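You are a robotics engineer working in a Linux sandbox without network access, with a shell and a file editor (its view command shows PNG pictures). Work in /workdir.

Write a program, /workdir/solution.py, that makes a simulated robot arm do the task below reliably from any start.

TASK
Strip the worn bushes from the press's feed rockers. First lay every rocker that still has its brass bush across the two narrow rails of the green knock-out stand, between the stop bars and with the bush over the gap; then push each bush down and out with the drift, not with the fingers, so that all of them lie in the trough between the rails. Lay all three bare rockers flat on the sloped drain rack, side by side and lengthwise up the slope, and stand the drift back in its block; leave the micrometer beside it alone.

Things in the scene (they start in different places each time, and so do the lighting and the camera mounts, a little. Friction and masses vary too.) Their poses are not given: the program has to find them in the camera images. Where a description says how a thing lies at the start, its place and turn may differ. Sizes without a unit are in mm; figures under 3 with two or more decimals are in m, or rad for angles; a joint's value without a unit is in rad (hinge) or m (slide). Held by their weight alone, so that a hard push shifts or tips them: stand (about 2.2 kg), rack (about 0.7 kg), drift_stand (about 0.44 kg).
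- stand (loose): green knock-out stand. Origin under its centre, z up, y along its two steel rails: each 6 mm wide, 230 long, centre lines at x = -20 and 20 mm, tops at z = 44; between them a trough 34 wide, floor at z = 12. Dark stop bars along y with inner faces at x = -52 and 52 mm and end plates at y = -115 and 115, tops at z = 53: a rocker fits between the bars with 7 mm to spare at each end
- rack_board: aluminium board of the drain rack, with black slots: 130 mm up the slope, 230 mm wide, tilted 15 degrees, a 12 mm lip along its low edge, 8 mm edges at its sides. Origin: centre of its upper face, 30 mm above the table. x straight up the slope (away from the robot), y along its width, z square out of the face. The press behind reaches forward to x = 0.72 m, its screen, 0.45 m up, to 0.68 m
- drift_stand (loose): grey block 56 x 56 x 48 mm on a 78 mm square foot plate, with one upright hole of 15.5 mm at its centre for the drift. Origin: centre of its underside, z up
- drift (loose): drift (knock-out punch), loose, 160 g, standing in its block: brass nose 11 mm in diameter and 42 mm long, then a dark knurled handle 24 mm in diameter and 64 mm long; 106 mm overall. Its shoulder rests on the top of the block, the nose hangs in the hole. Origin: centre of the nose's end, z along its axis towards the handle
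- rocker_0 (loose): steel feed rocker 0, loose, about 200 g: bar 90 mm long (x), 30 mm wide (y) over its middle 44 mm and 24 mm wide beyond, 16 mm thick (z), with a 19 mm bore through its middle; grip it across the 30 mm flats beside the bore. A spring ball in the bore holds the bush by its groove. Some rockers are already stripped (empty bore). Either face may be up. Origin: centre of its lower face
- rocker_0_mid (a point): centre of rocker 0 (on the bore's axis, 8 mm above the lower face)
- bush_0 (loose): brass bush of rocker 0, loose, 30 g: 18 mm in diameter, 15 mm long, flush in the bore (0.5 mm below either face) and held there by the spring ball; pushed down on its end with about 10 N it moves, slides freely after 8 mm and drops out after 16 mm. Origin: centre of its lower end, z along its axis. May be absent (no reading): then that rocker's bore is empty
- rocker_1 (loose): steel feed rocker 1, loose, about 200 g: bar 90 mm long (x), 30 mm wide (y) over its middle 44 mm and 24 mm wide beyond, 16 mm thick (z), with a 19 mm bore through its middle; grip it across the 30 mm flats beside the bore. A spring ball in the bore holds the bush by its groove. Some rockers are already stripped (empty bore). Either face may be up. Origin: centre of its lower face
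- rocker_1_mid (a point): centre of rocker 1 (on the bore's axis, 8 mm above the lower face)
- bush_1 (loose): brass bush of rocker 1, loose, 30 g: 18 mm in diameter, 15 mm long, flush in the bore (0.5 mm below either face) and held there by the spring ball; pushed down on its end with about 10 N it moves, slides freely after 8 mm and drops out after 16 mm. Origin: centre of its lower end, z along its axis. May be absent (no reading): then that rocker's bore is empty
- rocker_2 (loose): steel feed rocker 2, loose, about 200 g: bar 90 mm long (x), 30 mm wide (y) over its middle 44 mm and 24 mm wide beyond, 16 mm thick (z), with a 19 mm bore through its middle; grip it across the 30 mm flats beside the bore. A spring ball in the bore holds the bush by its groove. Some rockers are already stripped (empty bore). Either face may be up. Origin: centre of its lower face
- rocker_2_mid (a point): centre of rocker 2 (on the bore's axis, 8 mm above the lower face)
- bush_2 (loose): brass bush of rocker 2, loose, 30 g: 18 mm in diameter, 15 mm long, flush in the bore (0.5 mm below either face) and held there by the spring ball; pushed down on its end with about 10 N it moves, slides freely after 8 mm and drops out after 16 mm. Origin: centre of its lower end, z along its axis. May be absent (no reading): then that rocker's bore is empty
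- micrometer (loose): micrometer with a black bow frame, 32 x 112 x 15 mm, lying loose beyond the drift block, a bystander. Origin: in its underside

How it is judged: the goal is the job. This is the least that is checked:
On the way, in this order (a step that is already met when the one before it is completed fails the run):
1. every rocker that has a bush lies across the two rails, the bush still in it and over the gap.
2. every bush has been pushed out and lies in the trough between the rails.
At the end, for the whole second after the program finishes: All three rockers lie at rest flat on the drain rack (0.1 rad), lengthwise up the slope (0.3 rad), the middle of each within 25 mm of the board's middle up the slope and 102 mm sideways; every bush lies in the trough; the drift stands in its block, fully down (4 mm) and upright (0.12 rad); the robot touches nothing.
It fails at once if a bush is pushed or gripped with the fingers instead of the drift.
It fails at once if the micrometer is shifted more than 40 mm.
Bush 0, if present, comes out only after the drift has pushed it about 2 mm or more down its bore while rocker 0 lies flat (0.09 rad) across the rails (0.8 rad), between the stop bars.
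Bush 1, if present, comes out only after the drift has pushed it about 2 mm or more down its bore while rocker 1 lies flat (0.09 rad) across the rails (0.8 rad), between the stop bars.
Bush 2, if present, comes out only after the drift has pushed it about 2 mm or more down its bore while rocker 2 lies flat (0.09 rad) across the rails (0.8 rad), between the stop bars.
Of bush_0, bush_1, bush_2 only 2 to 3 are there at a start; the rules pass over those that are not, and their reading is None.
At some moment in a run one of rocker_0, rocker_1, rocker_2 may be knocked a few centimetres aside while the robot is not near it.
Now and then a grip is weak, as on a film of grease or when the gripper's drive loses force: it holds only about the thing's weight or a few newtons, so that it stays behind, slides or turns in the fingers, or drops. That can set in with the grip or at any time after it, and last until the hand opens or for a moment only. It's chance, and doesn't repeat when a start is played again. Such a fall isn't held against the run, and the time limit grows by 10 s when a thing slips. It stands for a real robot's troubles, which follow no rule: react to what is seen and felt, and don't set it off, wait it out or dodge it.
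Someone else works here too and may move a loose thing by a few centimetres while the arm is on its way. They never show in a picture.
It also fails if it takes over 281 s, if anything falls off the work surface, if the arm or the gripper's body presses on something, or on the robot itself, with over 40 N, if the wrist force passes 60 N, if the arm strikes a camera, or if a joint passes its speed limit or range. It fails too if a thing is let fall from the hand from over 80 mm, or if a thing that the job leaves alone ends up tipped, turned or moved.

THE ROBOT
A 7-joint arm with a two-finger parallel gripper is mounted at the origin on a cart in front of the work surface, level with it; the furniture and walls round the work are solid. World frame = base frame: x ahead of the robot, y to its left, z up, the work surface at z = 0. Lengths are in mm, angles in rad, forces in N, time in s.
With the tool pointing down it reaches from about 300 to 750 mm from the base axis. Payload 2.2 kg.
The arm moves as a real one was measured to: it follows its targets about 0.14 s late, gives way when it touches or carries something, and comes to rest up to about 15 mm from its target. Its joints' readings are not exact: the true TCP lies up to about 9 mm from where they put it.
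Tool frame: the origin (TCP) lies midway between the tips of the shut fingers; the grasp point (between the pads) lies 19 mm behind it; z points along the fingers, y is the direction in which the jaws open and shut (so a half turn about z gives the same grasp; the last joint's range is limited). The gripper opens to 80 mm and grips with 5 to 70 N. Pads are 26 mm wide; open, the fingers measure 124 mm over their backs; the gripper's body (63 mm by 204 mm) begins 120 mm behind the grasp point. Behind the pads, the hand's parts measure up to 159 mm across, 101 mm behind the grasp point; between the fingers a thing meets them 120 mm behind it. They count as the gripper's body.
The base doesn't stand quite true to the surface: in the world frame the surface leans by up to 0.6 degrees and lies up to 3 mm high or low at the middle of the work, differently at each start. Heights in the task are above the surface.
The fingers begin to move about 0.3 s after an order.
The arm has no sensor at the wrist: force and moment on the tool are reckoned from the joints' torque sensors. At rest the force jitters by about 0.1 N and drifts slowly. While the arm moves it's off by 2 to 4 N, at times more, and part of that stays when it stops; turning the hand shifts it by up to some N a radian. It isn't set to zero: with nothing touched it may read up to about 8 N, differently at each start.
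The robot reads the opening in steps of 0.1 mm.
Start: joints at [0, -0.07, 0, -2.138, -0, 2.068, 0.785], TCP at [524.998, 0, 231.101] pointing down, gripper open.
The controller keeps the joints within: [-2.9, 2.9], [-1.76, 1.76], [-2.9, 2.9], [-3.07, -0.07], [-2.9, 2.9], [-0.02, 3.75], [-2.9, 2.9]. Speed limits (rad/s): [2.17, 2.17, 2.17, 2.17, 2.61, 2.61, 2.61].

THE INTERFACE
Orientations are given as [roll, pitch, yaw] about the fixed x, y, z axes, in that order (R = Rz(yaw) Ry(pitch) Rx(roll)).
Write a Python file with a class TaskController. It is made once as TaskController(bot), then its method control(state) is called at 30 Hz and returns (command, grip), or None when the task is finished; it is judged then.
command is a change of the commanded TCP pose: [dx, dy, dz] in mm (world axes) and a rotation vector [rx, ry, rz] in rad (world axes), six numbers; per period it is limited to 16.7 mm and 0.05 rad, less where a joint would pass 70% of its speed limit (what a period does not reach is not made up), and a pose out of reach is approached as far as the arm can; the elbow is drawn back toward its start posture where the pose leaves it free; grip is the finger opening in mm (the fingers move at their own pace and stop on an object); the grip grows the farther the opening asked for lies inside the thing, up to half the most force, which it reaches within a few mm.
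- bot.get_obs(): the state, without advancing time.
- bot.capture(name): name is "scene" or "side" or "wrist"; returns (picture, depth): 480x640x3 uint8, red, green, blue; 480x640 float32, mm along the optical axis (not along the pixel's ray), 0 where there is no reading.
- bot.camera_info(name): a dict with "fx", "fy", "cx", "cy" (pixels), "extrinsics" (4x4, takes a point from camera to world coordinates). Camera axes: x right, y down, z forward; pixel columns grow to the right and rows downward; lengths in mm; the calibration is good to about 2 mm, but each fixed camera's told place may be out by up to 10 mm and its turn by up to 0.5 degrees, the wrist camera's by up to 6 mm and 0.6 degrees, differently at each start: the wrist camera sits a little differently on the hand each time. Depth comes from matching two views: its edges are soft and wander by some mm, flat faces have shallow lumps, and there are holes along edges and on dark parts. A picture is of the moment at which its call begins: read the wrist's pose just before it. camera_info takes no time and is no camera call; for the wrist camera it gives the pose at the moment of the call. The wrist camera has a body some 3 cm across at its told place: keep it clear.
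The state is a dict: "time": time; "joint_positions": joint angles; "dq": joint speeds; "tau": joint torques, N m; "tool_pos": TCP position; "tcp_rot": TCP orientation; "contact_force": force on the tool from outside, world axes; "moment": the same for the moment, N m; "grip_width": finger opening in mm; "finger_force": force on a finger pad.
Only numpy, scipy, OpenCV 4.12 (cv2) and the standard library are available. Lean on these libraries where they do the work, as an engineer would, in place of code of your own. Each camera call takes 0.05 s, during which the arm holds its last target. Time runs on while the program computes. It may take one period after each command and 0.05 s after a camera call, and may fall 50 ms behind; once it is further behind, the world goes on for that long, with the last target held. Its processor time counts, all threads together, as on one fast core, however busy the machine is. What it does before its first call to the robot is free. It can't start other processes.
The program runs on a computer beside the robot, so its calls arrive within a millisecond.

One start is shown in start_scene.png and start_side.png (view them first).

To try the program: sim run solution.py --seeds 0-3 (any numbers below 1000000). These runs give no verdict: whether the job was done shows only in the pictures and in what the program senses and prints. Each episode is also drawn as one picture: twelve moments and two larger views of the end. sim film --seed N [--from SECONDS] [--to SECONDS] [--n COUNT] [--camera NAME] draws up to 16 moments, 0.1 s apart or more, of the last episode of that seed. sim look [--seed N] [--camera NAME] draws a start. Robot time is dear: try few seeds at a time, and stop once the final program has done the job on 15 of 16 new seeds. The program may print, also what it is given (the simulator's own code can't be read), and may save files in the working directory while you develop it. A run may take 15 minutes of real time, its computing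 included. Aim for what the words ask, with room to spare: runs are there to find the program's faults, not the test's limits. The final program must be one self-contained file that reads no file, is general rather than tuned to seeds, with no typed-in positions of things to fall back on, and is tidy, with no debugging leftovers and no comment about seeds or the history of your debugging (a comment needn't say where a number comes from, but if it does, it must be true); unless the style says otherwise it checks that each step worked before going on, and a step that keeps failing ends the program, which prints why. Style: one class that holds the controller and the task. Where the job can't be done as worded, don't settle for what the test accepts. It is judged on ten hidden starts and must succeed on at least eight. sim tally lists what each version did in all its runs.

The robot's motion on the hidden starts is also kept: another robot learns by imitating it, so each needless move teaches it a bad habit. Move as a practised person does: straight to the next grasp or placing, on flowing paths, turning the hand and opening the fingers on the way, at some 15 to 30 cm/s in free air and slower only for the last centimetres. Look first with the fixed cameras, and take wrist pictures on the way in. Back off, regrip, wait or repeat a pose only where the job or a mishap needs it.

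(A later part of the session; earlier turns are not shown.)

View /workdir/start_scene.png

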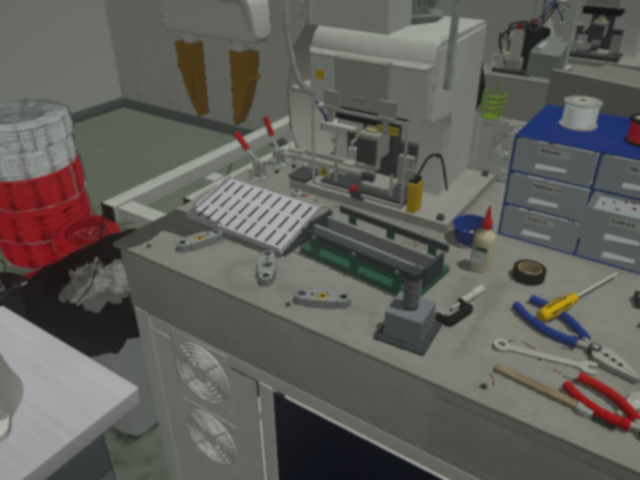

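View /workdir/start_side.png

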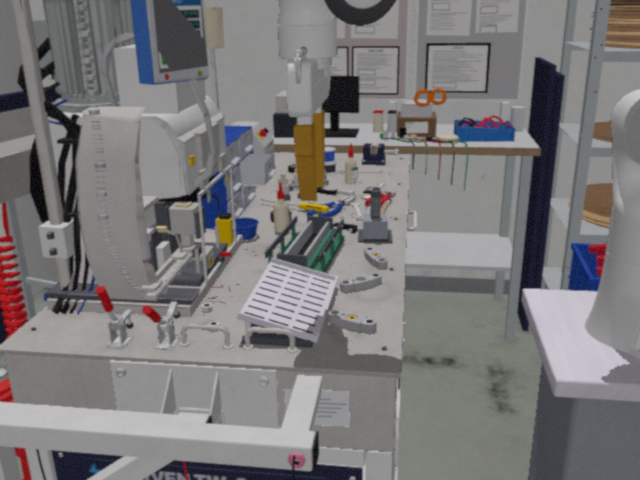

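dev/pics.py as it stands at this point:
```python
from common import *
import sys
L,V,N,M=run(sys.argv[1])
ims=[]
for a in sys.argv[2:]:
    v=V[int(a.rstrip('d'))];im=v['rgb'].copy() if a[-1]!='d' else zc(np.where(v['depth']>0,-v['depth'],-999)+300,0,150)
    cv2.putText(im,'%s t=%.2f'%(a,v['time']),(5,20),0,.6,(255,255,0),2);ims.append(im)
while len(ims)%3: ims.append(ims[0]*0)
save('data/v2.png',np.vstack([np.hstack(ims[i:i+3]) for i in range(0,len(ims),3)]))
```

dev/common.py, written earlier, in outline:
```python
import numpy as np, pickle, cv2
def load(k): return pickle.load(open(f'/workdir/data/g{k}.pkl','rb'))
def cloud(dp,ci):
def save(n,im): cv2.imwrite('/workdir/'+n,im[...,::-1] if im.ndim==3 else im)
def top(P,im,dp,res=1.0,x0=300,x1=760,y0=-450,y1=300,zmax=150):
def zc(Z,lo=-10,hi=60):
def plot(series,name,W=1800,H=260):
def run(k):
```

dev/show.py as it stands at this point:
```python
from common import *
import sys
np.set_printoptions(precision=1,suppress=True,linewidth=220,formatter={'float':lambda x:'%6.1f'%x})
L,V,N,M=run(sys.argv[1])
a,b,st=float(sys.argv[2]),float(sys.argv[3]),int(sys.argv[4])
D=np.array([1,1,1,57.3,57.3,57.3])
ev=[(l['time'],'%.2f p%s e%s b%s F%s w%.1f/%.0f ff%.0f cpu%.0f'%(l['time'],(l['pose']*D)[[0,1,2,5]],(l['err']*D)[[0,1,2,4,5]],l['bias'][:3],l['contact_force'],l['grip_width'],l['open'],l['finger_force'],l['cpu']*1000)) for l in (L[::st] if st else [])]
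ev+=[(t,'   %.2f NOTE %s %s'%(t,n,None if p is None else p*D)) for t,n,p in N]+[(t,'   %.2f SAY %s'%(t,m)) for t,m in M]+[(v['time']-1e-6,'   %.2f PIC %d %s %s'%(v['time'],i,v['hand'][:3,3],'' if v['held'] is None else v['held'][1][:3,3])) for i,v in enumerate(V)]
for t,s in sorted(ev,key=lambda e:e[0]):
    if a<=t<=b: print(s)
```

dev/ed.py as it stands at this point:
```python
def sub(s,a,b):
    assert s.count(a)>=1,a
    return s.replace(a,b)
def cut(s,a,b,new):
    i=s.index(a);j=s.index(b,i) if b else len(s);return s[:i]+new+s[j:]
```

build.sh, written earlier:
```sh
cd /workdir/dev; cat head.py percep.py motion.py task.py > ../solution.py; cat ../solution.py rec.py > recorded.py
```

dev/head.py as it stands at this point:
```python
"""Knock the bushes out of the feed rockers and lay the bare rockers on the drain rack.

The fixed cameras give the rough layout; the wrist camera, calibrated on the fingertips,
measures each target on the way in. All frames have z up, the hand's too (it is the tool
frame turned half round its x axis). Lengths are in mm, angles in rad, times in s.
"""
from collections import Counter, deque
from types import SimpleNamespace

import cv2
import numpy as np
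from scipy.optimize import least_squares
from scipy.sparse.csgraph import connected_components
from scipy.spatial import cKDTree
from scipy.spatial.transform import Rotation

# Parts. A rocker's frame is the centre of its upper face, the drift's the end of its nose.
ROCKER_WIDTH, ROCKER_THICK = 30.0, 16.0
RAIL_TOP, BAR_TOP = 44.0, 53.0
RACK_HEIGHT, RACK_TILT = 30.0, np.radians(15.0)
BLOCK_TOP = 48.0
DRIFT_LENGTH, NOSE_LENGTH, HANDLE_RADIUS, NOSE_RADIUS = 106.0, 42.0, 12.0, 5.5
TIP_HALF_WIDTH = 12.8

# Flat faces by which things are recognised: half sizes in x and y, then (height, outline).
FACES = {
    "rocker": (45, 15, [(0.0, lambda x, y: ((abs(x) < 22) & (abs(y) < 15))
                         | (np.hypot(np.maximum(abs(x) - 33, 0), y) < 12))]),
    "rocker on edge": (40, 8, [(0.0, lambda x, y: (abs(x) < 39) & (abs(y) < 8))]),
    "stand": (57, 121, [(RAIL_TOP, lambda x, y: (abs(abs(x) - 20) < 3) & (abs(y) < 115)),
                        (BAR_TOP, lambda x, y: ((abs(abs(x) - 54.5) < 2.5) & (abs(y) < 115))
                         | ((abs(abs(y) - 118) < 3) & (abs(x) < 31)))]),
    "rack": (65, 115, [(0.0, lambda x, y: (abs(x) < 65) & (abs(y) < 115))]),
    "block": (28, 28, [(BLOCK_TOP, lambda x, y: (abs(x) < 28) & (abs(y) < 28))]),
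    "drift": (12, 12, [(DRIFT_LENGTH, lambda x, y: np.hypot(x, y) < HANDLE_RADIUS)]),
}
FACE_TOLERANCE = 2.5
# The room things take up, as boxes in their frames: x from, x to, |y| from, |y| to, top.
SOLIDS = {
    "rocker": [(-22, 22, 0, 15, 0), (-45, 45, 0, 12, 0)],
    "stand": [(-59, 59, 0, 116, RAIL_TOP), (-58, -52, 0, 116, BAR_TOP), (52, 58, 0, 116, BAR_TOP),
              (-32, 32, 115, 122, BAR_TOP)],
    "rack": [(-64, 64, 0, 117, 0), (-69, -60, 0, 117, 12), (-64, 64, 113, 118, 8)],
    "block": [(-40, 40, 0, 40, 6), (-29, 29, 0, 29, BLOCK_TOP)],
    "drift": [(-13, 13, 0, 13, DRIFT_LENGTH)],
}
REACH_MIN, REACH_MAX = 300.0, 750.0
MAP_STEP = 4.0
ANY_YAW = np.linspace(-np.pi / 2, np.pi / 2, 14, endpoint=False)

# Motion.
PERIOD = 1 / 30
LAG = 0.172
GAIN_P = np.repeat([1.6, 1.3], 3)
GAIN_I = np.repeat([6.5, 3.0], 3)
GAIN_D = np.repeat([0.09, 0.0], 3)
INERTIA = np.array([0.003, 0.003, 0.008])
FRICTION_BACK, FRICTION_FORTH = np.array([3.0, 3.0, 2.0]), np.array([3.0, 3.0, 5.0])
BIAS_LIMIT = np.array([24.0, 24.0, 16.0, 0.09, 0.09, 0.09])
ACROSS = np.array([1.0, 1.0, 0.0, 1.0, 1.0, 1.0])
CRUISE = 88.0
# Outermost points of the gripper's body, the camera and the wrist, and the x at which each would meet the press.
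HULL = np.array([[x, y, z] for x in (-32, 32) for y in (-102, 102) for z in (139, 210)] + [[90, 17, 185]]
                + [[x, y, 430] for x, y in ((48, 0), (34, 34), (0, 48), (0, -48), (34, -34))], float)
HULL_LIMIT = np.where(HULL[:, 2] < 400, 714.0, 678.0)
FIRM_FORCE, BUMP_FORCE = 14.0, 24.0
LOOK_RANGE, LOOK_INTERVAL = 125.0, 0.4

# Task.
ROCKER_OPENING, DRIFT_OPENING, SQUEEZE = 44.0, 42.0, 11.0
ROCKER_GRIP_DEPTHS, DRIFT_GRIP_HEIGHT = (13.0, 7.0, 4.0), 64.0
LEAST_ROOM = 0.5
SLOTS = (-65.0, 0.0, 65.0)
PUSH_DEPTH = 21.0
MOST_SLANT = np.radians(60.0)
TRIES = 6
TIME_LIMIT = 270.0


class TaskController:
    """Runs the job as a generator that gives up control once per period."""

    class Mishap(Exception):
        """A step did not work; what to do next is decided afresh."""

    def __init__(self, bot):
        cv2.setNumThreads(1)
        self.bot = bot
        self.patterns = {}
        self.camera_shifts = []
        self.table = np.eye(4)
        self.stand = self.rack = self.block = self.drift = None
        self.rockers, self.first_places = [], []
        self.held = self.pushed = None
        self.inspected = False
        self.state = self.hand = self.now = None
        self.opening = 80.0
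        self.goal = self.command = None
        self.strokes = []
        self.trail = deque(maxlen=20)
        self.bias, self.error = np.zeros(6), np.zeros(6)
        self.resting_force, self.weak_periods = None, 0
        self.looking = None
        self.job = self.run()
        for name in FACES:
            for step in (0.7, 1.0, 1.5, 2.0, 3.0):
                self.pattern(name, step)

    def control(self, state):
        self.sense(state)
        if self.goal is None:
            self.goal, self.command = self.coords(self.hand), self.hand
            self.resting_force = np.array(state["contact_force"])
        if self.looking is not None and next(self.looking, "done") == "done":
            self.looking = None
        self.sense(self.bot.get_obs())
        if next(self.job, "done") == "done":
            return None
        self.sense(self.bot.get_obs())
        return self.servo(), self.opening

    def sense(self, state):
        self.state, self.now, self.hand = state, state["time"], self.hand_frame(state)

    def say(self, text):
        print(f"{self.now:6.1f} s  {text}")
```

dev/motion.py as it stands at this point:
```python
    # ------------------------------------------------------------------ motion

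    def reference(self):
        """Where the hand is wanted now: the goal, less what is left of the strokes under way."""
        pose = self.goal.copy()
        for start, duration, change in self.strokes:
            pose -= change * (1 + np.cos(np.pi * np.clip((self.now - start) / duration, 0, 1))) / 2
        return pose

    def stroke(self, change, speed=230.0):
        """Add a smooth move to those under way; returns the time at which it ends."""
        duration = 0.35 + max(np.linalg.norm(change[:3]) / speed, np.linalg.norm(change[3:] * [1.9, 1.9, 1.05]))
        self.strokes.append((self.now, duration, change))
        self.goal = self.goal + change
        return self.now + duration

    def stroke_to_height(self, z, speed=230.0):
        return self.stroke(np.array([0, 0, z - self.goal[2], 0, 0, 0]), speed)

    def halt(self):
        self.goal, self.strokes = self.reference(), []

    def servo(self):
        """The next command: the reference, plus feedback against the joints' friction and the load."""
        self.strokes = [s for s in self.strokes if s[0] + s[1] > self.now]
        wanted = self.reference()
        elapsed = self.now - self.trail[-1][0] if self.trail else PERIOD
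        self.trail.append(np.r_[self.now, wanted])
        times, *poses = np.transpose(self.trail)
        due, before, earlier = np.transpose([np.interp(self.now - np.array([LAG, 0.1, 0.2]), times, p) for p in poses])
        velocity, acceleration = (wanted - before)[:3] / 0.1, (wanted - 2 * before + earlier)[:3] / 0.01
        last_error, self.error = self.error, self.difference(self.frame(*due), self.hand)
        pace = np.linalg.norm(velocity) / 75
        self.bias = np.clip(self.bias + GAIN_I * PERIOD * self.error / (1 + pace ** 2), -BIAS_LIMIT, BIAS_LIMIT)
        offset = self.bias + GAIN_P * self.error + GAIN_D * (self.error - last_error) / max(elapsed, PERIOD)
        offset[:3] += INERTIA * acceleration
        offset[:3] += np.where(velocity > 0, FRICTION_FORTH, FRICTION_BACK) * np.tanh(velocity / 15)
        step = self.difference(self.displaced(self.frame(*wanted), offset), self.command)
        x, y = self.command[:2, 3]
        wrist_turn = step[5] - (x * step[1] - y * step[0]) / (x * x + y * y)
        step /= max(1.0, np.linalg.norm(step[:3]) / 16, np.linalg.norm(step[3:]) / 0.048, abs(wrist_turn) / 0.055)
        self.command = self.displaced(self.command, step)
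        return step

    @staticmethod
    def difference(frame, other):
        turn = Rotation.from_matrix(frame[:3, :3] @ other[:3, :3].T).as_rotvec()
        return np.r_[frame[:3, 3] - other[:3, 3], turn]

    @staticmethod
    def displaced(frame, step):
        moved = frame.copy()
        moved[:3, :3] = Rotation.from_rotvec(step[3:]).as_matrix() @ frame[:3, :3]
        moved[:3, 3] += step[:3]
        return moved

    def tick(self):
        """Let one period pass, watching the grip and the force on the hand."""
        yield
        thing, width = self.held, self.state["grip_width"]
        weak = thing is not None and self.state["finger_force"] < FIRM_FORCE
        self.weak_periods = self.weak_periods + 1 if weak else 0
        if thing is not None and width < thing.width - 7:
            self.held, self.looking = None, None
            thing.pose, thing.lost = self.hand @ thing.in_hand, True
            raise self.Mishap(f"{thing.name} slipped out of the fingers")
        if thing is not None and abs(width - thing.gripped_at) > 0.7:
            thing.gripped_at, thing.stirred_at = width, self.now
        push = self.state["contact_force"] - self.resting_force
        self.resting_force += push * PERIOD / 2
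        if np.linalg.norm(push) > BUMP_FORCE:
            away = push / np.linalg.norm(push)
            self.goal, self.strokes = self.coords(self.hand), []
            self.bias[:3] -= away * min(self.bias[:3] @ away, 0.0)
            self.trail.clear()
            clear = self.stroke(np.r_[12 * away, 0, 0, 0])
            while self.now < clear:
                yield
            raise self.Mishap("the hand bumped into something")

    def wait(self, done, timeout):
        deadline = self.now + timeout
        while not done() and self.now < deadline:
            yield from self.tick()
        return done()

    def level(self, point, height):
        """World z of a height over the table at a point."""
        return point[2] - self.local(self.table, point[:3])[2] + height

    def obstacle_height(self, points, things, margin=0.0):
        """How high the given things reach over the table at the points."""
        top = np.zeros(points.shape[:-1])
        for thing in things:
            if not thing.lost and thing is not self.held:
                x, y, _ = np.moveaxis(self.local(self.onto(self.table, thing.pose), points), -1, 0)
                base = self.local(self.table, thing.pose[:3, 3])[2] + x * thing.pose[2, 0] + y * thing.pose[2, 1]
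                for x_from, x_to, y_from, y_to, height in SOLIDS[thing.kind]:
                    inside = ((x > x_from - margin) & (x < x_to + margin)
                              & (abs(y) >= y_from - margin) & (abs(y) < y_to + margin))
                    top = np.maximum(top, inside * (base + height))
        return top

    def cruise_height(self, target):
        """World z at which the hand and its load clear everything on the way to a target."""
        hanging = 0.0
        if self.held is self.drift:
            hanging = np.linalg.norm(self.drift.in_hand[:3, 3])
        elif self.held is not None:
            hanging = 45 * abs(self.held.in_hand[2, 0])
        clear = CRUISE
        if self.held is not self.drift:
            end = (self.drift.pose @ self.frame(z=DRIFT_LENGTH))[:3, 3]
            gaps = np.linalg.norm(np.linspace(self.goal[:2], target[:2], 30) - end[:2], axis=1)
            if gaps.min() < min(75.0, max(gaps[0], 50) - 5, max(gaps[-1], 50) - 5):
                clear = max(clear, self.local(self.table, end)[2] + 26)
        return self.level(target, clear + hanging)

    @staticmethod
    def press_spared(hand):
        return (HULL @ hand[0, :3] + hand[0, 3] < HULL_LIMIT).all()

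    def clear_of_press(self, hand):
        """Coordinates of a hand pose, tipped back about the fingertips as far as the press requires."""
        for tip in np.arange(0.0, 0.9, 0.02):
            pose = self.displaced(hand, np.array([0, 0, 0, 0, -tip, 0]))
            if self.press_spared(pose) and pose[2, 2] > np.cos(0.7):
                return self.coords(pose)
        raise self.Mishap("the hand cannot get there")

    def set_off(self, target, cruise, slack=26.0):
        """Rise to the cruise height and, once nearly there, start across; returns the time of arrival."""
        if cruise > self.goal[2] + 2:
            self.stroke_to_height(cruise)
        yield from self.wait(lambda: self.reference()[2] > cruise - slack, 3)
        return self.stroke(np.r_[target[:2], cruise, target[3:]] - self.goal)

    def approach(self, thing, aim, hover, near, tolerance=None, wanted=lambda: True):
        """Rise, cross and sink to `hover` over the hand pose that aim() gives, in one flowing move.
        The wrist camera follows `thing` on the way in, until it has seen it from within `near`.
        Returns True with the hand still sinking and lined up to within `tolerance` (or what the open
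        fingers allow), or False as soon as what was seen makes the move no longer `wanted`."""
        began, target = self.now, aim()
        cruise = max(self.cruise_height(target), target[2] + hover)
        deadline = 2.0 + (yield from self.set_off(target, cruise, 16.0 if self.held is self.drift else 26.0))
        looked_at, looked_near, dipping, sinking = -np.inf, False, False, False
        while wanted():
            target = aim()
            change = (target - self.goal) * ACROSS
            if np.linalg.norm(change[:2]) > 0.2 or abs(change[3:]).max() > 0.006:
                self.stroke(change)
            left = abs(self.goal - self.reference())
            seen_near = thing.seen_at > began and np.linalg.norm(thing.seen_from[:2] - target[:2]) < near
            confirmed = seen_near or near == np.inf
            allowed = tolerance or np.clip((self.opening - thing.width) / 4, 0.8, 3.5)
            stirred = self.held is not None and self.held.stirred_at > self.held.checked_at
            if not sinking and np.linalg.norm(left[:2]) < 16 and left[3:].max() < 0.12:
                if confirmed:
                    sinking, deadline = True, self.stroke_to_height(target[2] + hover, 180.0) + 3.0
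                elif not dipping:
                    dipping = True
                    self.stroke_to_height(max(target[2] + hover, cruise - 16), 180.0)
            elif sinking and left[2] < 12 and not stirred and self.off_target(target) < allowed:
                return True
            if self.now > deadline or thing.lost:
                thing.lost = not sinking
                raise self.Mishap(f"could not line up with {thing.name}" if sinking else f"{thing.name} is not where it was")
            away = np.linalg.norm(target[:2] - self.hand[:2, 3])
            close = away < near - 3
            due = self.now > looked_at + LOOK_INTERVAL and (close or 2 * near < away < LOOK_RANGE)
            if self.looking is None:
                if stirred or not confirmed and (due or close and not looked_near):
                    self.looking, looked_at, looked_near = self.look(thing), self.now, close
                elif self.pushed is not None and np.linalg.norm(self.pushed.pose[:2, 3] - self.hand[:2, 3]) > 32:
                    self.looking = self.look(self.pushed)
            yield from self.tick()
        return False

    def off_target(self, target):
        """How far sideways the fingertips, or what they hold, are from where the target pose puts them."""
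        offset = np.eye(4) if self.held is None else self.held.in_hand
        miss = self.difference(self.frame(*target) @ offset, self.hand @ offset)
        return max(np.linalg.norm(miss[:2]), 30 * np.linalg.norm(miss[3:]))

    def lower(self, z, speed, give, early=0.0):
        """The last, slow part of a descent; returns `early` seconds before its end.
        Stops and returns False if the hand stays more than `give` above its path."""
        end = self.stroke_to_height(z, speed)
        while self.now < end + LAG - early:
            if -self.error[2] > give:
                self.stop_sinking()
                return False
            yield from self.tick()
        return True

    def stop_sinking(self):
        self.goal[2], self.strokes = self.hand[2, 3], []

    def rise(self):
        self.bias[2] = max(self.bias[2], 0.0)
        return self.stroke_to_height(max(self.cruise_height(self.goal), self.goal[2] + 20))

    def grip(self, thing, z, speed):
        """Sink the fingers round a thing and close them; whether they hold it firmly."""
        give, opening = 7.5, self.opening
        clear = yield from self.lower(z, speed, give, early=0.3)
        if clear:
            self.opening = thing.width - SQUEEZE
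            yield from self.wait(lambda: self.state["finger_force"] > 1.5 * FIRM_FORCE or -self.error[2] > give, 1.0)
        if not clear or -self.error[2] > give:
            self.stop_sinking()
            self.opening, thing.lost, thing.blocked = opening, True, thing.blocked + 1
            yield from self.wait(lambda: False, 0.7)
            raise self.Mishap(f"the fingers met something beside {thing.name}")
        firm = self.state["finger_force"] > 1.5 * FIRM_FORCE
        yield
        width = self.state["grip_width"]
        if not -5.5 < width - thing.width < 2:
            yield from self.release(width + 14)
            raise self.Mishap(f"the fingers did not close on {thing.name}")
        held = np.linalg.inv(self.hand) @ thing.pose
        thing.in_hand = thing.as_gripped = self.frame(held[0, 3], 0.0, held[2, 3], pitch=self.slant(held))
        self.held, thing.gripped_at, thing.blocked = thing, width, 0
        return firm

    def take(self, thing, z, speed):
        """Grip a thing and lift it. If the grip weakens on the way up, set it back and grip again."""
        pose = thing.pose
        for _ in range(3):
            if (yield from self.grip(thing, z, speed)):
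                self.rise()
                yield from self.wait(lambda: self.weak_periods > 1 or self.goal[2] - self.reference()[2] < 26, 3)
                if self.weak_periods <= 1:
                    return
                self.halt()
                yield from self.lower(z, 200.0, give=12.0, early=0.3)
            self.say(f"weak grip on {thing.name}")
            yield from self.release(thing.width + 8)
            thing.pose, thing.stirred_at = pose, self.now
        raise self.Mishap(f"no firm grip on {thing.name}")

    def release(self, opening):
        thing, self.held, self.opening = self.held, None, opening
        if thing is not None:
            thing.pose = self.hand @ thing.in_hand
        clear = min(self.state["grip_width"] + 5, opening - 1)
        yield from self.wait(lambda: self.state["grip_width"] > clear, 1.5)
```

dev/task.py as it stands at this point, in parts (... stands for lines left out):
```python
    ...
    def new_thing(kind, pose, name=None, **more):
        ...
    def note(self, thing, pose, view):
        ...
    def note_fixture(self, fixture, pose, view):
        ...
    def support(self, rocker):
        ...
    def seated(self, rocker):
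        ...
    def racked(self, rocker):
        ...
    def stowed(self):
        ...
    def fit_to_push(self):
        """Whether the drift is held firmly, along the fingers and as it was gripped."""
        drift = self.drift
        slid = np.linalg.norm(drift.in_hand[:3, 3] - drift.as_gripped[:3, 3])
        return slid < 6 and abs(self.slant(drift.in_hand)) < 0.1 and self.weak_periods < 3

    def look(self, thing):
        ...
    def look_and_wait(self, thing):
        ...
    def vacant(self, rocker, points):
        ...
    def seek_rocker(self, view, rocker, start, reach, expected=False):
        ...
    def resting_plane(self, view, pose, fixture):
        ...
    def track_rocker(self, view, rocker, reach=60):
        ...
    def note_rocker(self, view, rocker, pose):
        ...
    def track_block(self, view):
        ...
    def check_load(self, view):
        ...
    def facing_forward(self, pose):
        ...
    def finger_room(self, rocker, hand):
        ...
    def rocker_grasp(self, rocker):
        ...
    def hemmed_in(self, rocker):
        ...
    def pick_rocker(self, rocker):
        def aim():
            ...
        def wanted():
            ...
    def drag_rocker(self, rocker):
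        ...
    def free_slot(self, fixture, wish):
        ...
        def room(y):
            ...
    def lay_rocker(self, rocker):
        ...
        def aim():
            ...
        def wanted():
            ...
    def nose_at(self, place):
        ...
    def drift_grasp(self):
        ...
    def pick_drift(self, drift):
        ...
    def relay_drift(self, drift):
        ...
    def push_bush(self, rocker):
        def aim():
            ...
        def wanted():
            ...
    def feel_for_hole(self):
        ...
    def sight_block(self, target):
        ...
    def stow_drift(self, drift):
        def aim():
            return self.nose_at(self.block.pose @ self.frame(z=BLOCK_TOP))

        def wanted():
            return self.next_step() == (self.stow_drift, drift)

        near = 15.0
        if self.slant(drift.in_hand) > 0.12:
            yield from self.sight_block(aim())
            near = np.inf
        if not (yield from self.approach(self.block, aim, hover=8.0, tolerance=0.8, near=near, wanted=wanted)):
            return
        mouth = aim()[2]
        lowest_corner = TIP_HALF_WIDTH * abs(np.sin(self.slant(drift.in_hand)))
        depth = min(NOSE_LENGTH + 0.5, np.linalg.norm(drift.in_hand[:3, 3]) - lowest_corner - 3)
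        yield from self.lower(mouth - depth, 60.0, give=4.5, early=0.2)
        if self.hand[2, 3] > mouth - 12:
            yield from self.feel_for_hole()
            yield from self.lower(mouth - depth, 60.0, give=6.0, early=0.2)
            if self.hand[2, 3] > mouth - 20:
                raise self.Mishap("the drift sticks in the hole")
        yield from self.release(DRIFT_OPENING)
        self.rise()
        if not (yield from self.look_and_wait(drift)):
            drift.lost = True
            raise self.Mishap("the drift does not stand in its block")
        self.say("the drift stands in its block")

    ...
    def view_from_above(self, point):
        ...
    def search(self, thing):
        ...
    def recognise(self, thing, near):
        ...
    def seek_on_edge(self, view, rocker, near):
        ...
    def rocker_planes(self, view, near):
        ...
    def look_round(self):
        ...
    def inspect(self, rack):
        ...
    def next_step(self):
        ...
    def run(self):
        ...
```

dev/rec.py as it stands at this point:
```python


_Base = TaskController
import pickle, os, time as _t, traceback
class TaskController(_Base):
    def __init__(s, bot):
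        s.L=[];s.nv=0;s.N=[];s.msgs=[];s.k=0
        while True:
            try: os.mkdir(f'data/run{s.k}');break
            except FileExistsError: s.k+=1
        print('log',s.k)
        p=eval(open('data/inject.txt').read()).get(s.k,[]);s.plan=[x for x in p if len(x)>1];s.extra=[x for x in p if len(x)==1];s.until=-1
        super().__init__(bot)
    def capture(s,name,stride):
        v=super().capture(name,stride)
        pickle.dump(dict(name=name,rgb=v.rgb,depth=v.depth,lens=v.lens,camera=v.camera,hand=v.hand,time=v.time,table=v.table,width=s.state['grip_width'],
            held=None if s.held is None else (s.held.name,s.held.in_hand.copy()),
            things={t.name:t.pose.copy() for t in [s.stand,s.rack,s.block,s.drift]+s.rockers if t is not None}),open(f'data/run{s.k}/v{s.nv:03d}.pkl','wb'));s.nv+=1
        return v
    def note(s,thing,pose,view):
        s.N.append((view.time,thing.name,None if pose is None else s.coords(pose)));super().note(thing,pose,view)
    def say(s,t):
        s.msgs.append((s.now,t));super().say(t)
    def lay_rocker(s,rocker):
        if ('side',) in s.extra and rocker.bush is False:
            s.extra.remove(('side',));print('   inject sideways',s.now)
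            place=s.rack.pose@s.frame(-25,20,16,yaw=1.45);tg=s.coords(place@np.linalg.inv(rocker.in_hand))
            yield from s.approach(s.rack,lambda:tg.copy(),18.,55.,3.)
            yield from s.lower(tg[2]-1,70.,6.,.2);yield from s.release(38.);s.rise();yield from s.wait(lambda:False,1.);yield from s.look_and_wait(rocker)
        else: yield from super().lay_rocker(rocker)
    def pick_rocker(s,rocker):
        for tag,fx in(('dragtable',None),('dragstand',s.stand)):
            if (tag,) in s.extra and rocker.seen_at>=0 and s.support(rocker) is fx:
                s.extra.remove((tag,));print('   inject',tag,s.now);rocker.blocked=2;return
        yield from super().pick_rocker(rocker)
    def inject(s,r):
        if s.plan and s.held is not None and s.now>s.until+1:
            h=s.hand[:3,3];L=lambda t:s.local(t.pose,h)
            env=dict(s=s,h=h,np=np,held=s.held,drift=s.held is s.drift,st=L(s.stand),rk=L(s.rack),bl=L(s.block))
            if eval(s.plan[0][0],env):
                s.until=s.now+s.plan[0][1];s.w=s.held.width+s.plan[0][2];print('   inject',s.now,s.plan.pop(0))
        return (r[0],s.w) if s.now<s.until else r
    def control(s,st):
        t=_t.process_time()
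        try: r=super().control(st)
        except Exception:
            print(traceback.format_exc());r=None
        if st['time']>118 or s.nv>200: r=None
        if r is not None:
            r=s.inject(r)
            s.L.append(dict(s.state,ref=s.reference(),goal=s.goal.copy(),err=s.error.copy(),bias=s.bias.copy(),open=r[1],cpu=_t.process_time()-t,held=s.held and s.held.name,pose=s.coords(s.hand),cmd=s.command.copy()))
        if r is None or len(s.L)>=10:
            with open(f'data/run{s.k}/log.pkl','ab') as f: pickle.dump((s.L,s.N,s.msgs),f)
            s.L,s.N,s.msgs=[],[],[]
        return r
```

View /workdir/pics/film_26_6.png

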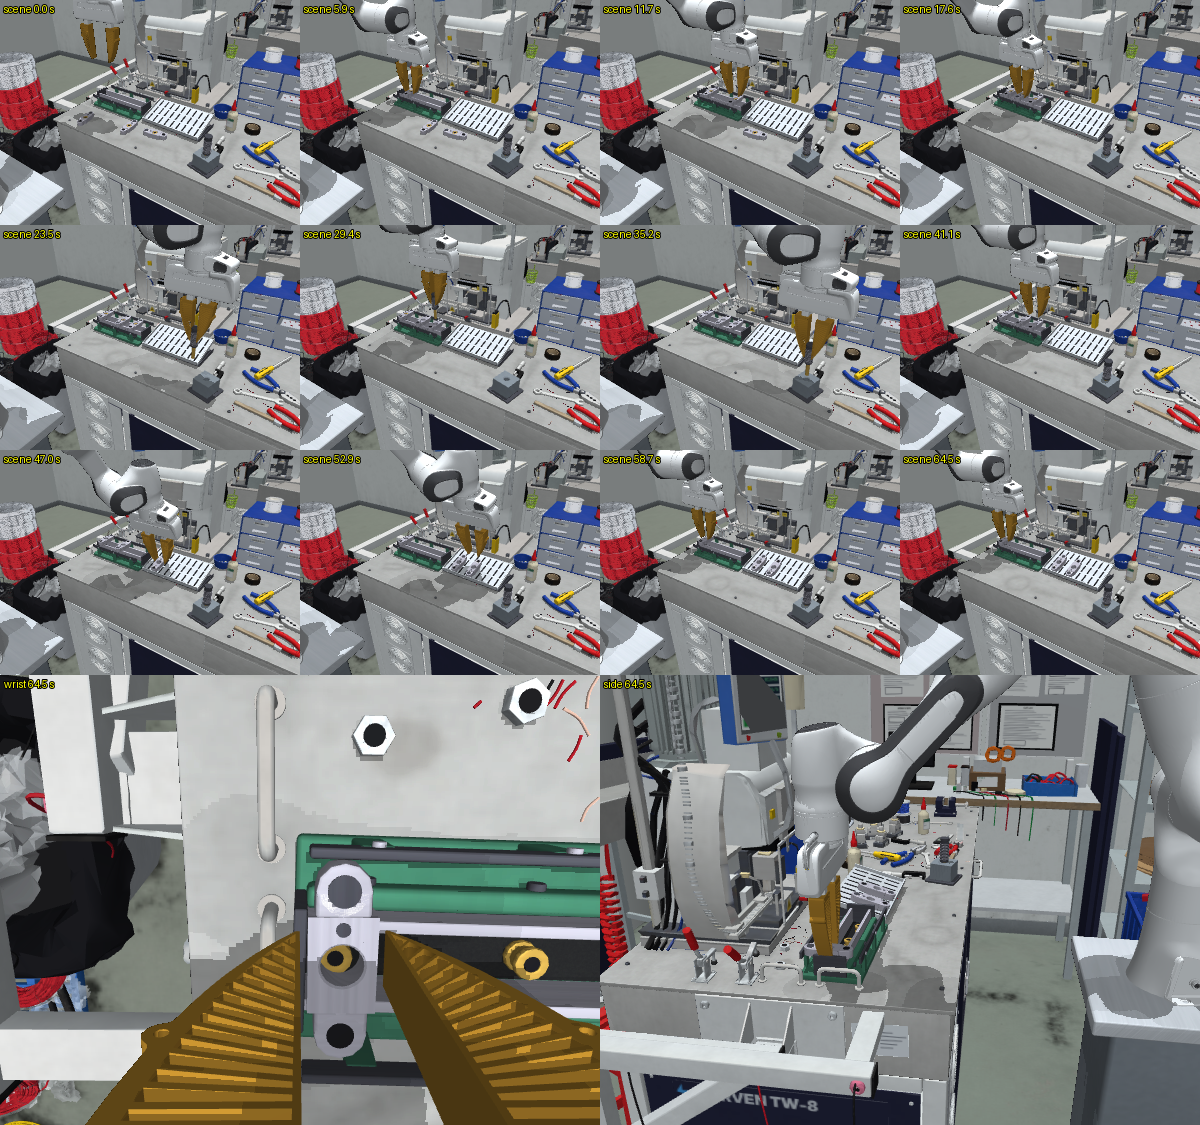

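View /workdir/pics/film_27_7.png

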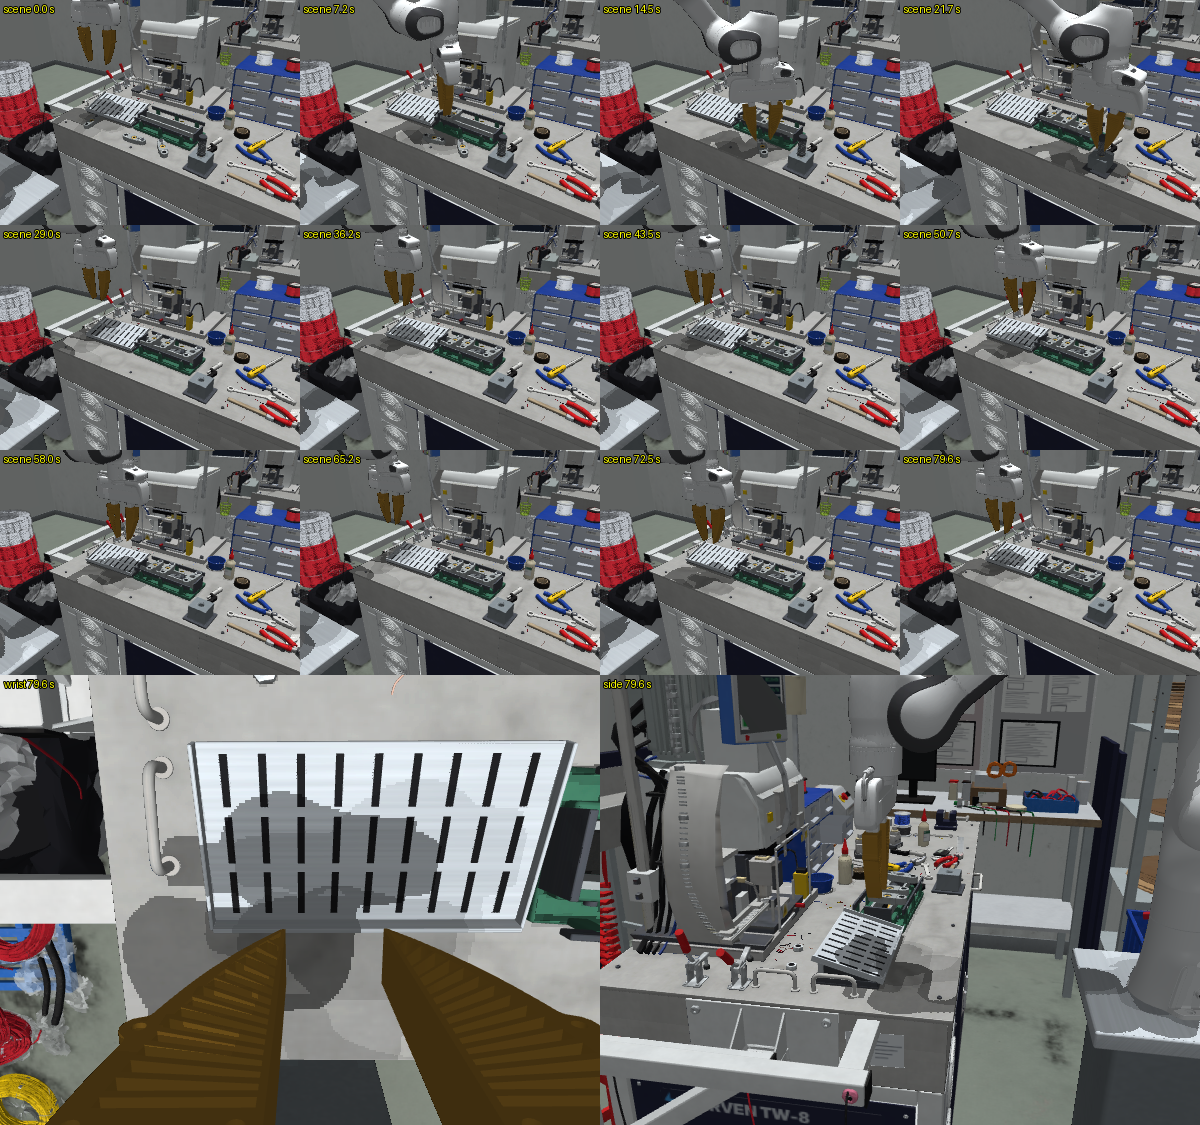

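```bash
cd /workdir/dev; python3 pics.py 10 27 28 29 30 31 37; cat > t13.py <<'EOF'
from common import *
for k in range(0,11):
    try: L=run(k)[0]
    except Exception as e: print(k,e);continue
    t0=None;n=0;tot=0;ep=None
    for l in L:
        if l['held'] and t0 is None: t0=l['time'];n+=1
        if l['held'] and l['open']<20:
            tot+=1/30
            if l['finger_force']<30:
                if ep is None: ep=[l['held'],round(l['time'],1),round(l['time']-t0,2),[]]
                ep[3].append((round(l['finger_force']),l['grip_width']))
                continue
        if ep: print('   ',ep[:3],len(ep[3]),ep[3][:8]);ep=None
        if not l['held']: t0=None
    print(k,'grips',n,'held s',round(tot))
EOF
python3 t13.py
```

View /workdir/data/v2.png

```text
0 grips 1 held s 0
    ['rocker A', 3.3, 0.47] 1 [(20, 27.573)]
    ['rocker C', 15.4, 0.0] 1 [(30, 27.169)]
1 grips 4 held s 19
    ['rocker B', 9.5, 0.13] 8 [(11, 28.179), (6, 29.088), (5, 29.189), (5, 29.189), (5, 29.088), (5, 28.886000000000003), (5, 28.381), (3, 26.462)]
    ['rocker B', 13.0, 1.22] 1 [(21, 27.27)]
2 grips 10 held s 31
    ['rocker A', 38.2, 0.1] 8 [(19, 27.775000000000002), (8, 29.088), (6, 29.29), (6, 29.29), (6, 29.29), (5, 29.088), (5, 28.785), (5, 28.179)]
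    ['rocker B', 46.7, 0.1] 9 [(20, 27.573), (11, 28.684), (9, 28.785), (9, 28.886000000000003), (9, 28.785), (9, 28.381), (9, 27.876), (9, 27.27)]
3 grips 8 held s 25
4 grips 7 held s 25
5 grips 7 held s 25
    ['rocker A', 4.4, 1.53] 12 [(0, 31.108), (0, 31.31), (0, 31.511999999999997), (0, 31.511999999999997), (0, 31.511999999999997), (0, 31.511999999999997), (0, 31.511999999999997), (0, 31.511999999999997)]
    ['the drift', 21.9, 0.13] 11 [(19, 21.008), (9, 22.018), (8, 22.321), (7, 22.321), (7, 22.321), (7, 22.321), (7, 22.22), (7, 22.22)]
    ['the drift', 24.8, 1.37] 10 [(0, 24.745), (0, 25.149), (0, 25.351000000000003), (0, 25.451999999999998), (0, 25.451999999999998), (0, 25.451999999999998), (0, 25.451999999999998), (0, 25.451999999999998)]
6 grips 6 held s 44
    ['the drift', 24.5, 2.43] 2 [(14, 21.513), (11, 21.916999999999998)]
    ['the drift', 26.7, 4.68] 12 [(0, 24.745), (0, 25.149), (0, 25.351000000000003), (0, 25.451999999999998), (0, 25.451999999999998), (0, 25.451999999999998), (0, 25.451999999999998), (0, 25.451999999999998)]
7 grips 4 held s 12
    ['the drift', 27.4, 1.38] 10 [(0, 24.947), (0, 25.25), (0, 25.351000000000003), (0, 25.451999999999998), (0, 25.451999999999998), (0, 25.451999999999998), (0, 25.451999999999998), (0, 25.451999999999998)]
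8 grips 9 held s 50
    ['rocker B', 9.0, 0.37] 2 [(22, 27.472), (16, 27.775000000000002)]
    ['rocker B', 42.3, 0.1] 7 [(24, 27.27), (19, 27.775000000000002), (18, 27.876), (17, 27.876), (17, 27.775000000000002), (17, 27.472), (17, 27.068)]
9 grips 7 held s 26
    ['the drift', 25.5, 3.97] 10 [(0, 24.947), (0, 25.25), (0, 25.351000000000003), (0, 25.451999999999998), (0, 25.451999999999998), (0, 25.451999999999998), (0, 25.451999999999998), (0, 24.341)]
10 grips 4 held s 11
```

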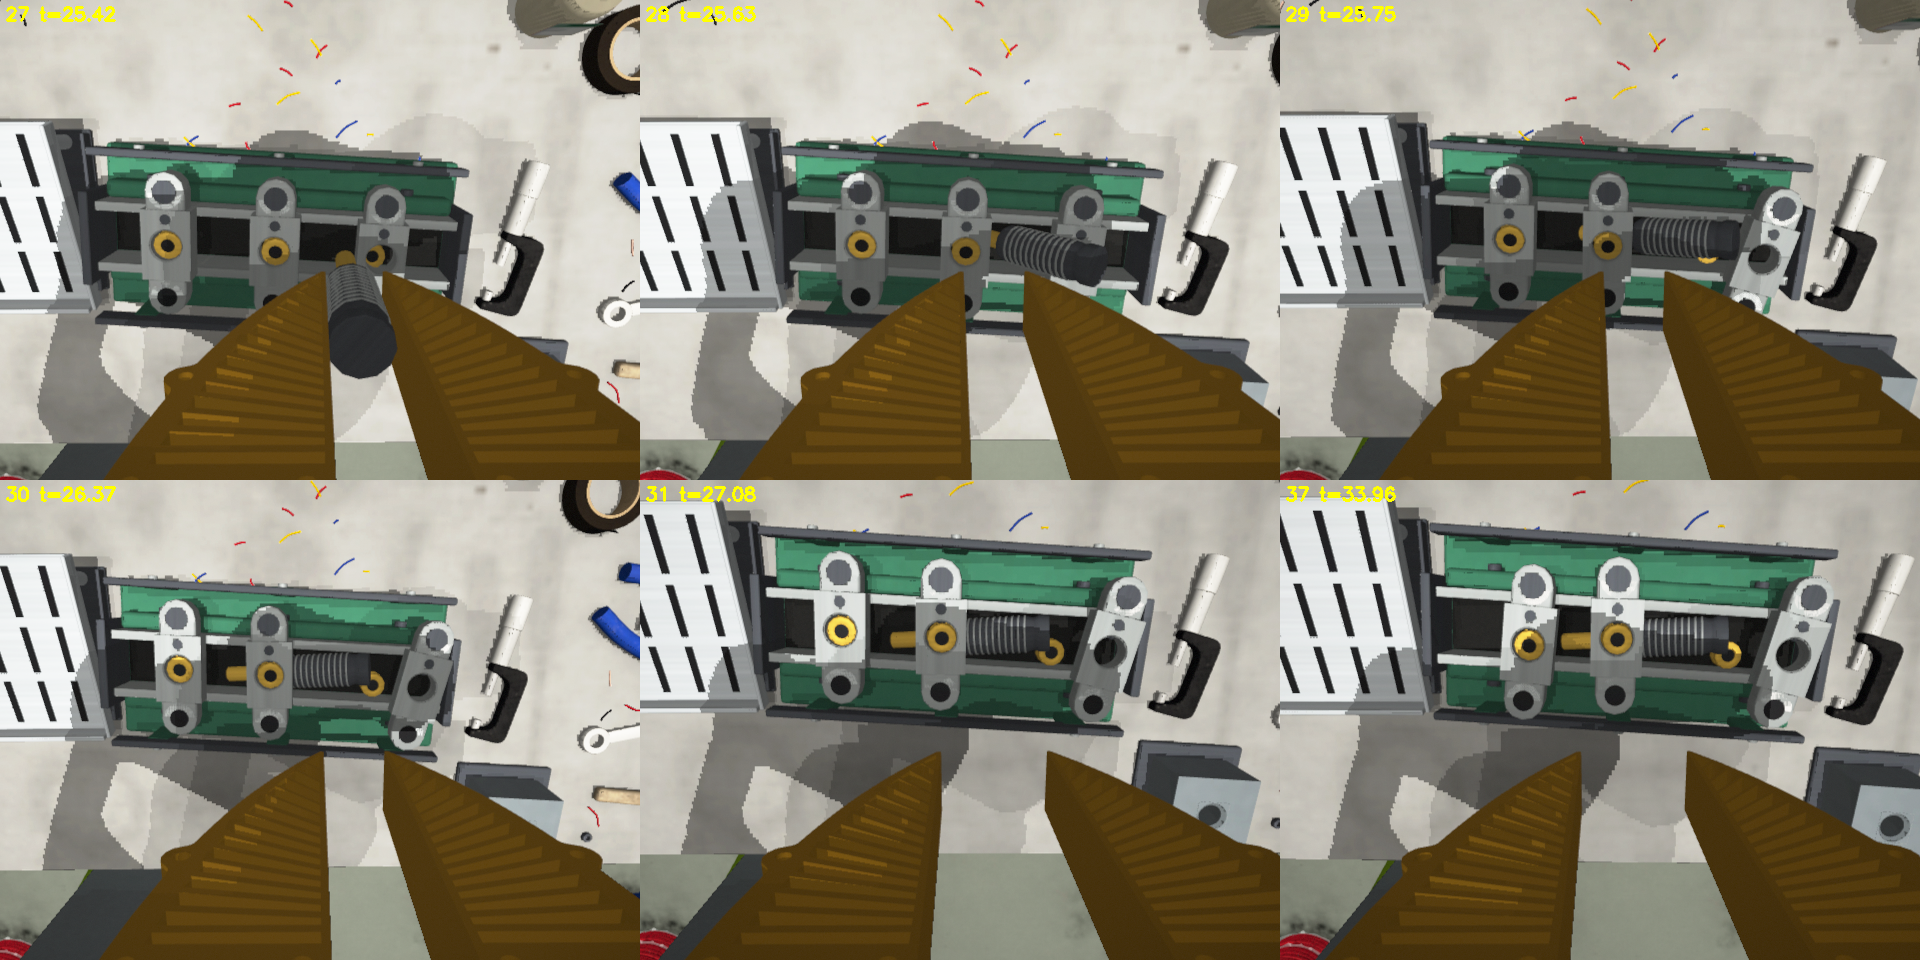

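```bash
cd /workdir/dev; python3 show.py 4 3.0 4.8 3 | cut -c1-100; cat > e12.py <<'EOF'
from ed import *
h=open('head.py').read()
h=sub(h,"FIRM_FORCE, BUMP_FORCE = 14.0, 24.0","FIRM_FORCE, WEAK_PERIODS, BUMP_FORCE = 24.0, 3, 24.0")
open('head.py','w').write(h)
m=open('motion.py').read()
m=sub(m,"width < thing.width - 7:","width < self.opening + 1.2:")
m=sub(m,"1.5 * FIRM_FORCE","FIRM_FORCE")
m=sub(m,"if not -5.5 < width - thing.width < 2:\n            yield from self.release(width + 14)","if not self.opening + 1.5 < width < thing.width + 2:\n            yield from self.release(max(opening, width + 8))")
m=sub(m,"""                yield from self.wait(lambda: self.weak_periods > 1 or self.goal[2] - self.reference()[2] < 26, 3)
                if self.weak_periods <= 1:
""","""                yield from self.wait(lambda: self.grip_weak() or self.goal[2] - self.reference()[2] < 26, 3)
                if not self.grip_weak():
""")
m=sub(m,"    def wait(self, done, timeout):","""    def grip_weak(self):
        return self.weak_periods >= WEAK_PERIODS

    def wait(self, done, timeout):""")
m=sub(m,"np.linspace(self.goal[:2], target[:2], 30)","np.linspace(self.reference()[:2], target[:2], 30)")
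m=sub(m,"""            left = abs(self.goal - self.reference())
""","""            lowest = max(self.cruise_height(target), target[2] + hover)
            if lowest < cruise - 10 and not (dipping or sinking):
                cruise = lowest
                self.stroke_to_height(cruise)
            left = abs(self.goal - self.reference())
""")
open('motion.py','w').write(m)
t=open('task.py').read()
t=sub(t,"self.weak_periods < 3","not self.grip_weak()")
t=sub(t,"tolerance=0.8","tolerance=1.3")
open('task.py','w').write(t)
r=open('rec.py').read()
r=sub(r,"s.extra.remove(('side',));print","print")
r=sub(r,"s.release(38.);","s.release(38.);s.extra.remove(('side',));")
open('rec.py','w').write(r)
EOF
python3 e12.py; sh build.sh
cat > ../data/inject.txt <<'EOF'
{11:[('side',)],
 12:[("not drift and held.bush and h[2]>40 and st[0]>-135",0.4,2.5),("not drift and held.bush is False and h[2]>70 and not any(r.bush for r in s.rockers) and abs(rk[1])<190",0.4,2.5)]}
EOF
cd ..; (sim run dev/recorded.py --seeds 6 > data/o1.txt 2>&1 &) ; while [ ! -d data/run11 ]; do sleep 2; done; sim run dev/recorded.py --seeds 7 > data/o2.txt 2>&1; while ! grep -q "1 run" data/o1.txt; do sleep 5; done; cat data/o1.txt data/o2.txt
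```

```text
3.09 p[ 501.5   43.7   18.8  -14.8] e[  -1.4    0.2    4.6   -0.4   -0.1] b[   2.5   -0.8    0.8] F[
3.19 p[ 503.3   43.6   37.1  -14.8] e[  -3.1    0.3    3.5   -0.1   -0.1] b[   2.2   -0.8    1.2] F[
3.29 p[ 503.1   43.2   56.5  -14.8] e[  -2.9    0.8    2.4    0.0   -0.1] b[   1.8   -0.7    1.6] F[
3.39 p[ 502.6   40.7   72.4  -15.0] e[  -2.0    2.2    2.5    0.1    0.2] b[   1.3   -0.3    2.0] F[
3.49 p[ 504.3   36.1   83.1  -14.9] e[  -1.4    1.1    2.5    0.2    0.4] b[   1.1   -0.1    2.4] F[
3.59 p[ 508.2   26.6   87.7  -14.0] e[  -0.9    0.1    1.4    0.3    0.1] b[   1.0   -0.0    2.6] F[
3.69 p[ 512.0   10.4   89.7  -13.1] e[   1.6    1.3   -0.6    0.3    0.1] b[   1.0    0.0    2.6] F[
3.79 p[ 519.5   -8.8   90.5  -12.1] e[   1.9    1.6   -1.3    0.3    0.2] b[   1.1    0.1    2.6] F[
3.89 p[ 529.0  -30.5   90.0  -10.8] e[   1.6    1.2   -0.7    0.3    0.2] b[   1.2    0.2    2.5] F[
3.99 p[ 538.6  -54.9   89.4   -9.4] e[   2.1    1.4   -0.0    0.2    0.3] b[   1.3    0.2    2.5] F[
4.09 p[ 549.4  -80.4   90.0   -7.9] e[   2.0    1.3   -0.5    0.2    0.3] b[   1.4    0.3    2.5] F[
4.19 p[ 560.0 -106.1   90.3   -6.4] e[   2.2    1.1   -0.7    0.2    0.3] b[   1.5    0.3    2.5] F[
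   4.22 PIC 5 [ 563.3 -114.6   90.3] [   0.2    0.0   13.2]
   4.22 NOTE the stand [ 623.1 -304.9    2.4    0.0   -0.8    0.8]
4.34 p[ 574.2 -141.6   89.7   -4.5] e[   3.5   -0.6    0.1    0.1    0.6] b[   1.7    0.4    2.5] F[
4.44 p[ 584.1 -163.4   90.0   -2.9] e[   3.0   -1.2   -0.1    0.0    0.3] b[   1.9    0.3    2.5] F[
4.54 p[ 594.3 -186.7   90.5   -1.8] e[   1.4    1.8   -0.5    0.1    0.3] b[   2.0    0.3    2.4] F[
   4.61 PIC 6 [ 599.4 -200.5   89.9] [   0.5    0.0   13.1]
   4.61 NOTE the stand [ 622.9 -306.2    2.5   -0.0   -0.8    1.0]
4.69 p[ 605.0 -214.4   89.0   -0.6] e[   4.1   -0.7    1.1   -0.1    0.5] b[   2.4    0.4    2.5] F[
4.79 p[ 613.1 -228.2   89.1    0.1] e[   3.3   -2.2    1.0   -0.1    0.4] b[   3.9   -0.5    2.9] F[
seed 6: ran (63.08 s, 0.46 s of it while the program computed)
  peaks (forces smoothed over 0.04 s; joint_speed as a share of its limit): {'wrist_N': 7.08, 'joint_speed': 0.65}; upsets: ['rocker_0 knocked at 21.2 s']
  printed:
    log 11
       3.4 s  weak grip on rocker A
       7.3 s  rocker A lies on the stand
      13.0 s  rocker B lies on the stand
      20.0 s  rocker C lies on the stand
      28.3 s  pushed the drift through rocker C
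      30.6 s  pushed the drift through rocker B
      33.3 s  pushed the drift through rocker A
      38.6 s  the drift stands in its block
       inject sideways 42.65
      49.9 s  rocker B slipped out of the fingers
      52.7 s  found rocker B
      56.1 s  rocker B slipped out of the fingers
      56.5 s  found rocker B
      58.9 s  the fingers did not close on rocker B
      61.8 s  the fingers did not close on rocker B
      61.8 s  giving up at pick rocker (rocker B): it keeps failing
seed 6 drawn, picture: /workdir/pics/film_28_6.png
1 run
seed 7: ran (58.88 s, 0.52 s of it while the program computed)
  peaks (forces smoothed over 0.04 s; joint_speed as a share of its limit): {'wrist_N': 5.17, 'joint_speed': 0.58}; upsets: ['rocker_1 knocked at 35.0 s']
  printed:
    log 12
       inject 3.3583 ('not drift and held.bush and h[2]>40 and st[0]>-135', 0.4, 2.5)
       4.3 s  rocker A slipped out of the fingers
       4.7 s  found rocker A
      10.5 s  rocker A lies on the stand
      17.2 s  rocker B lies on the stand
      22.8 s  rocker C lies on the stand
      29.1 s  pushed the drift through rocker C
      31.4 s  pushed the drift through rocker B
      33.6 s  pushed the drift through rocker A
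      37.7 s  the drift stands in its block
       inject 41.525 ('not drift and held.bush is False and h[2]>70 and not any(r.bush for r in s.rockers) and abs(rk[1])<190', 0.4, 2.5)
      42.4 s  rocker C slipped out of the fingers
      44.1 s  found rocker C
      49.5 s  rocker A lies on the rack
      56.1 s  rocker B lies on the rack
      57.6 s  done: all bushes are out, the rockers lie on the rack and the drift stands in its block
seed 7 drawn, picture: /workdir/pics/film_29_7.png
1 run
```

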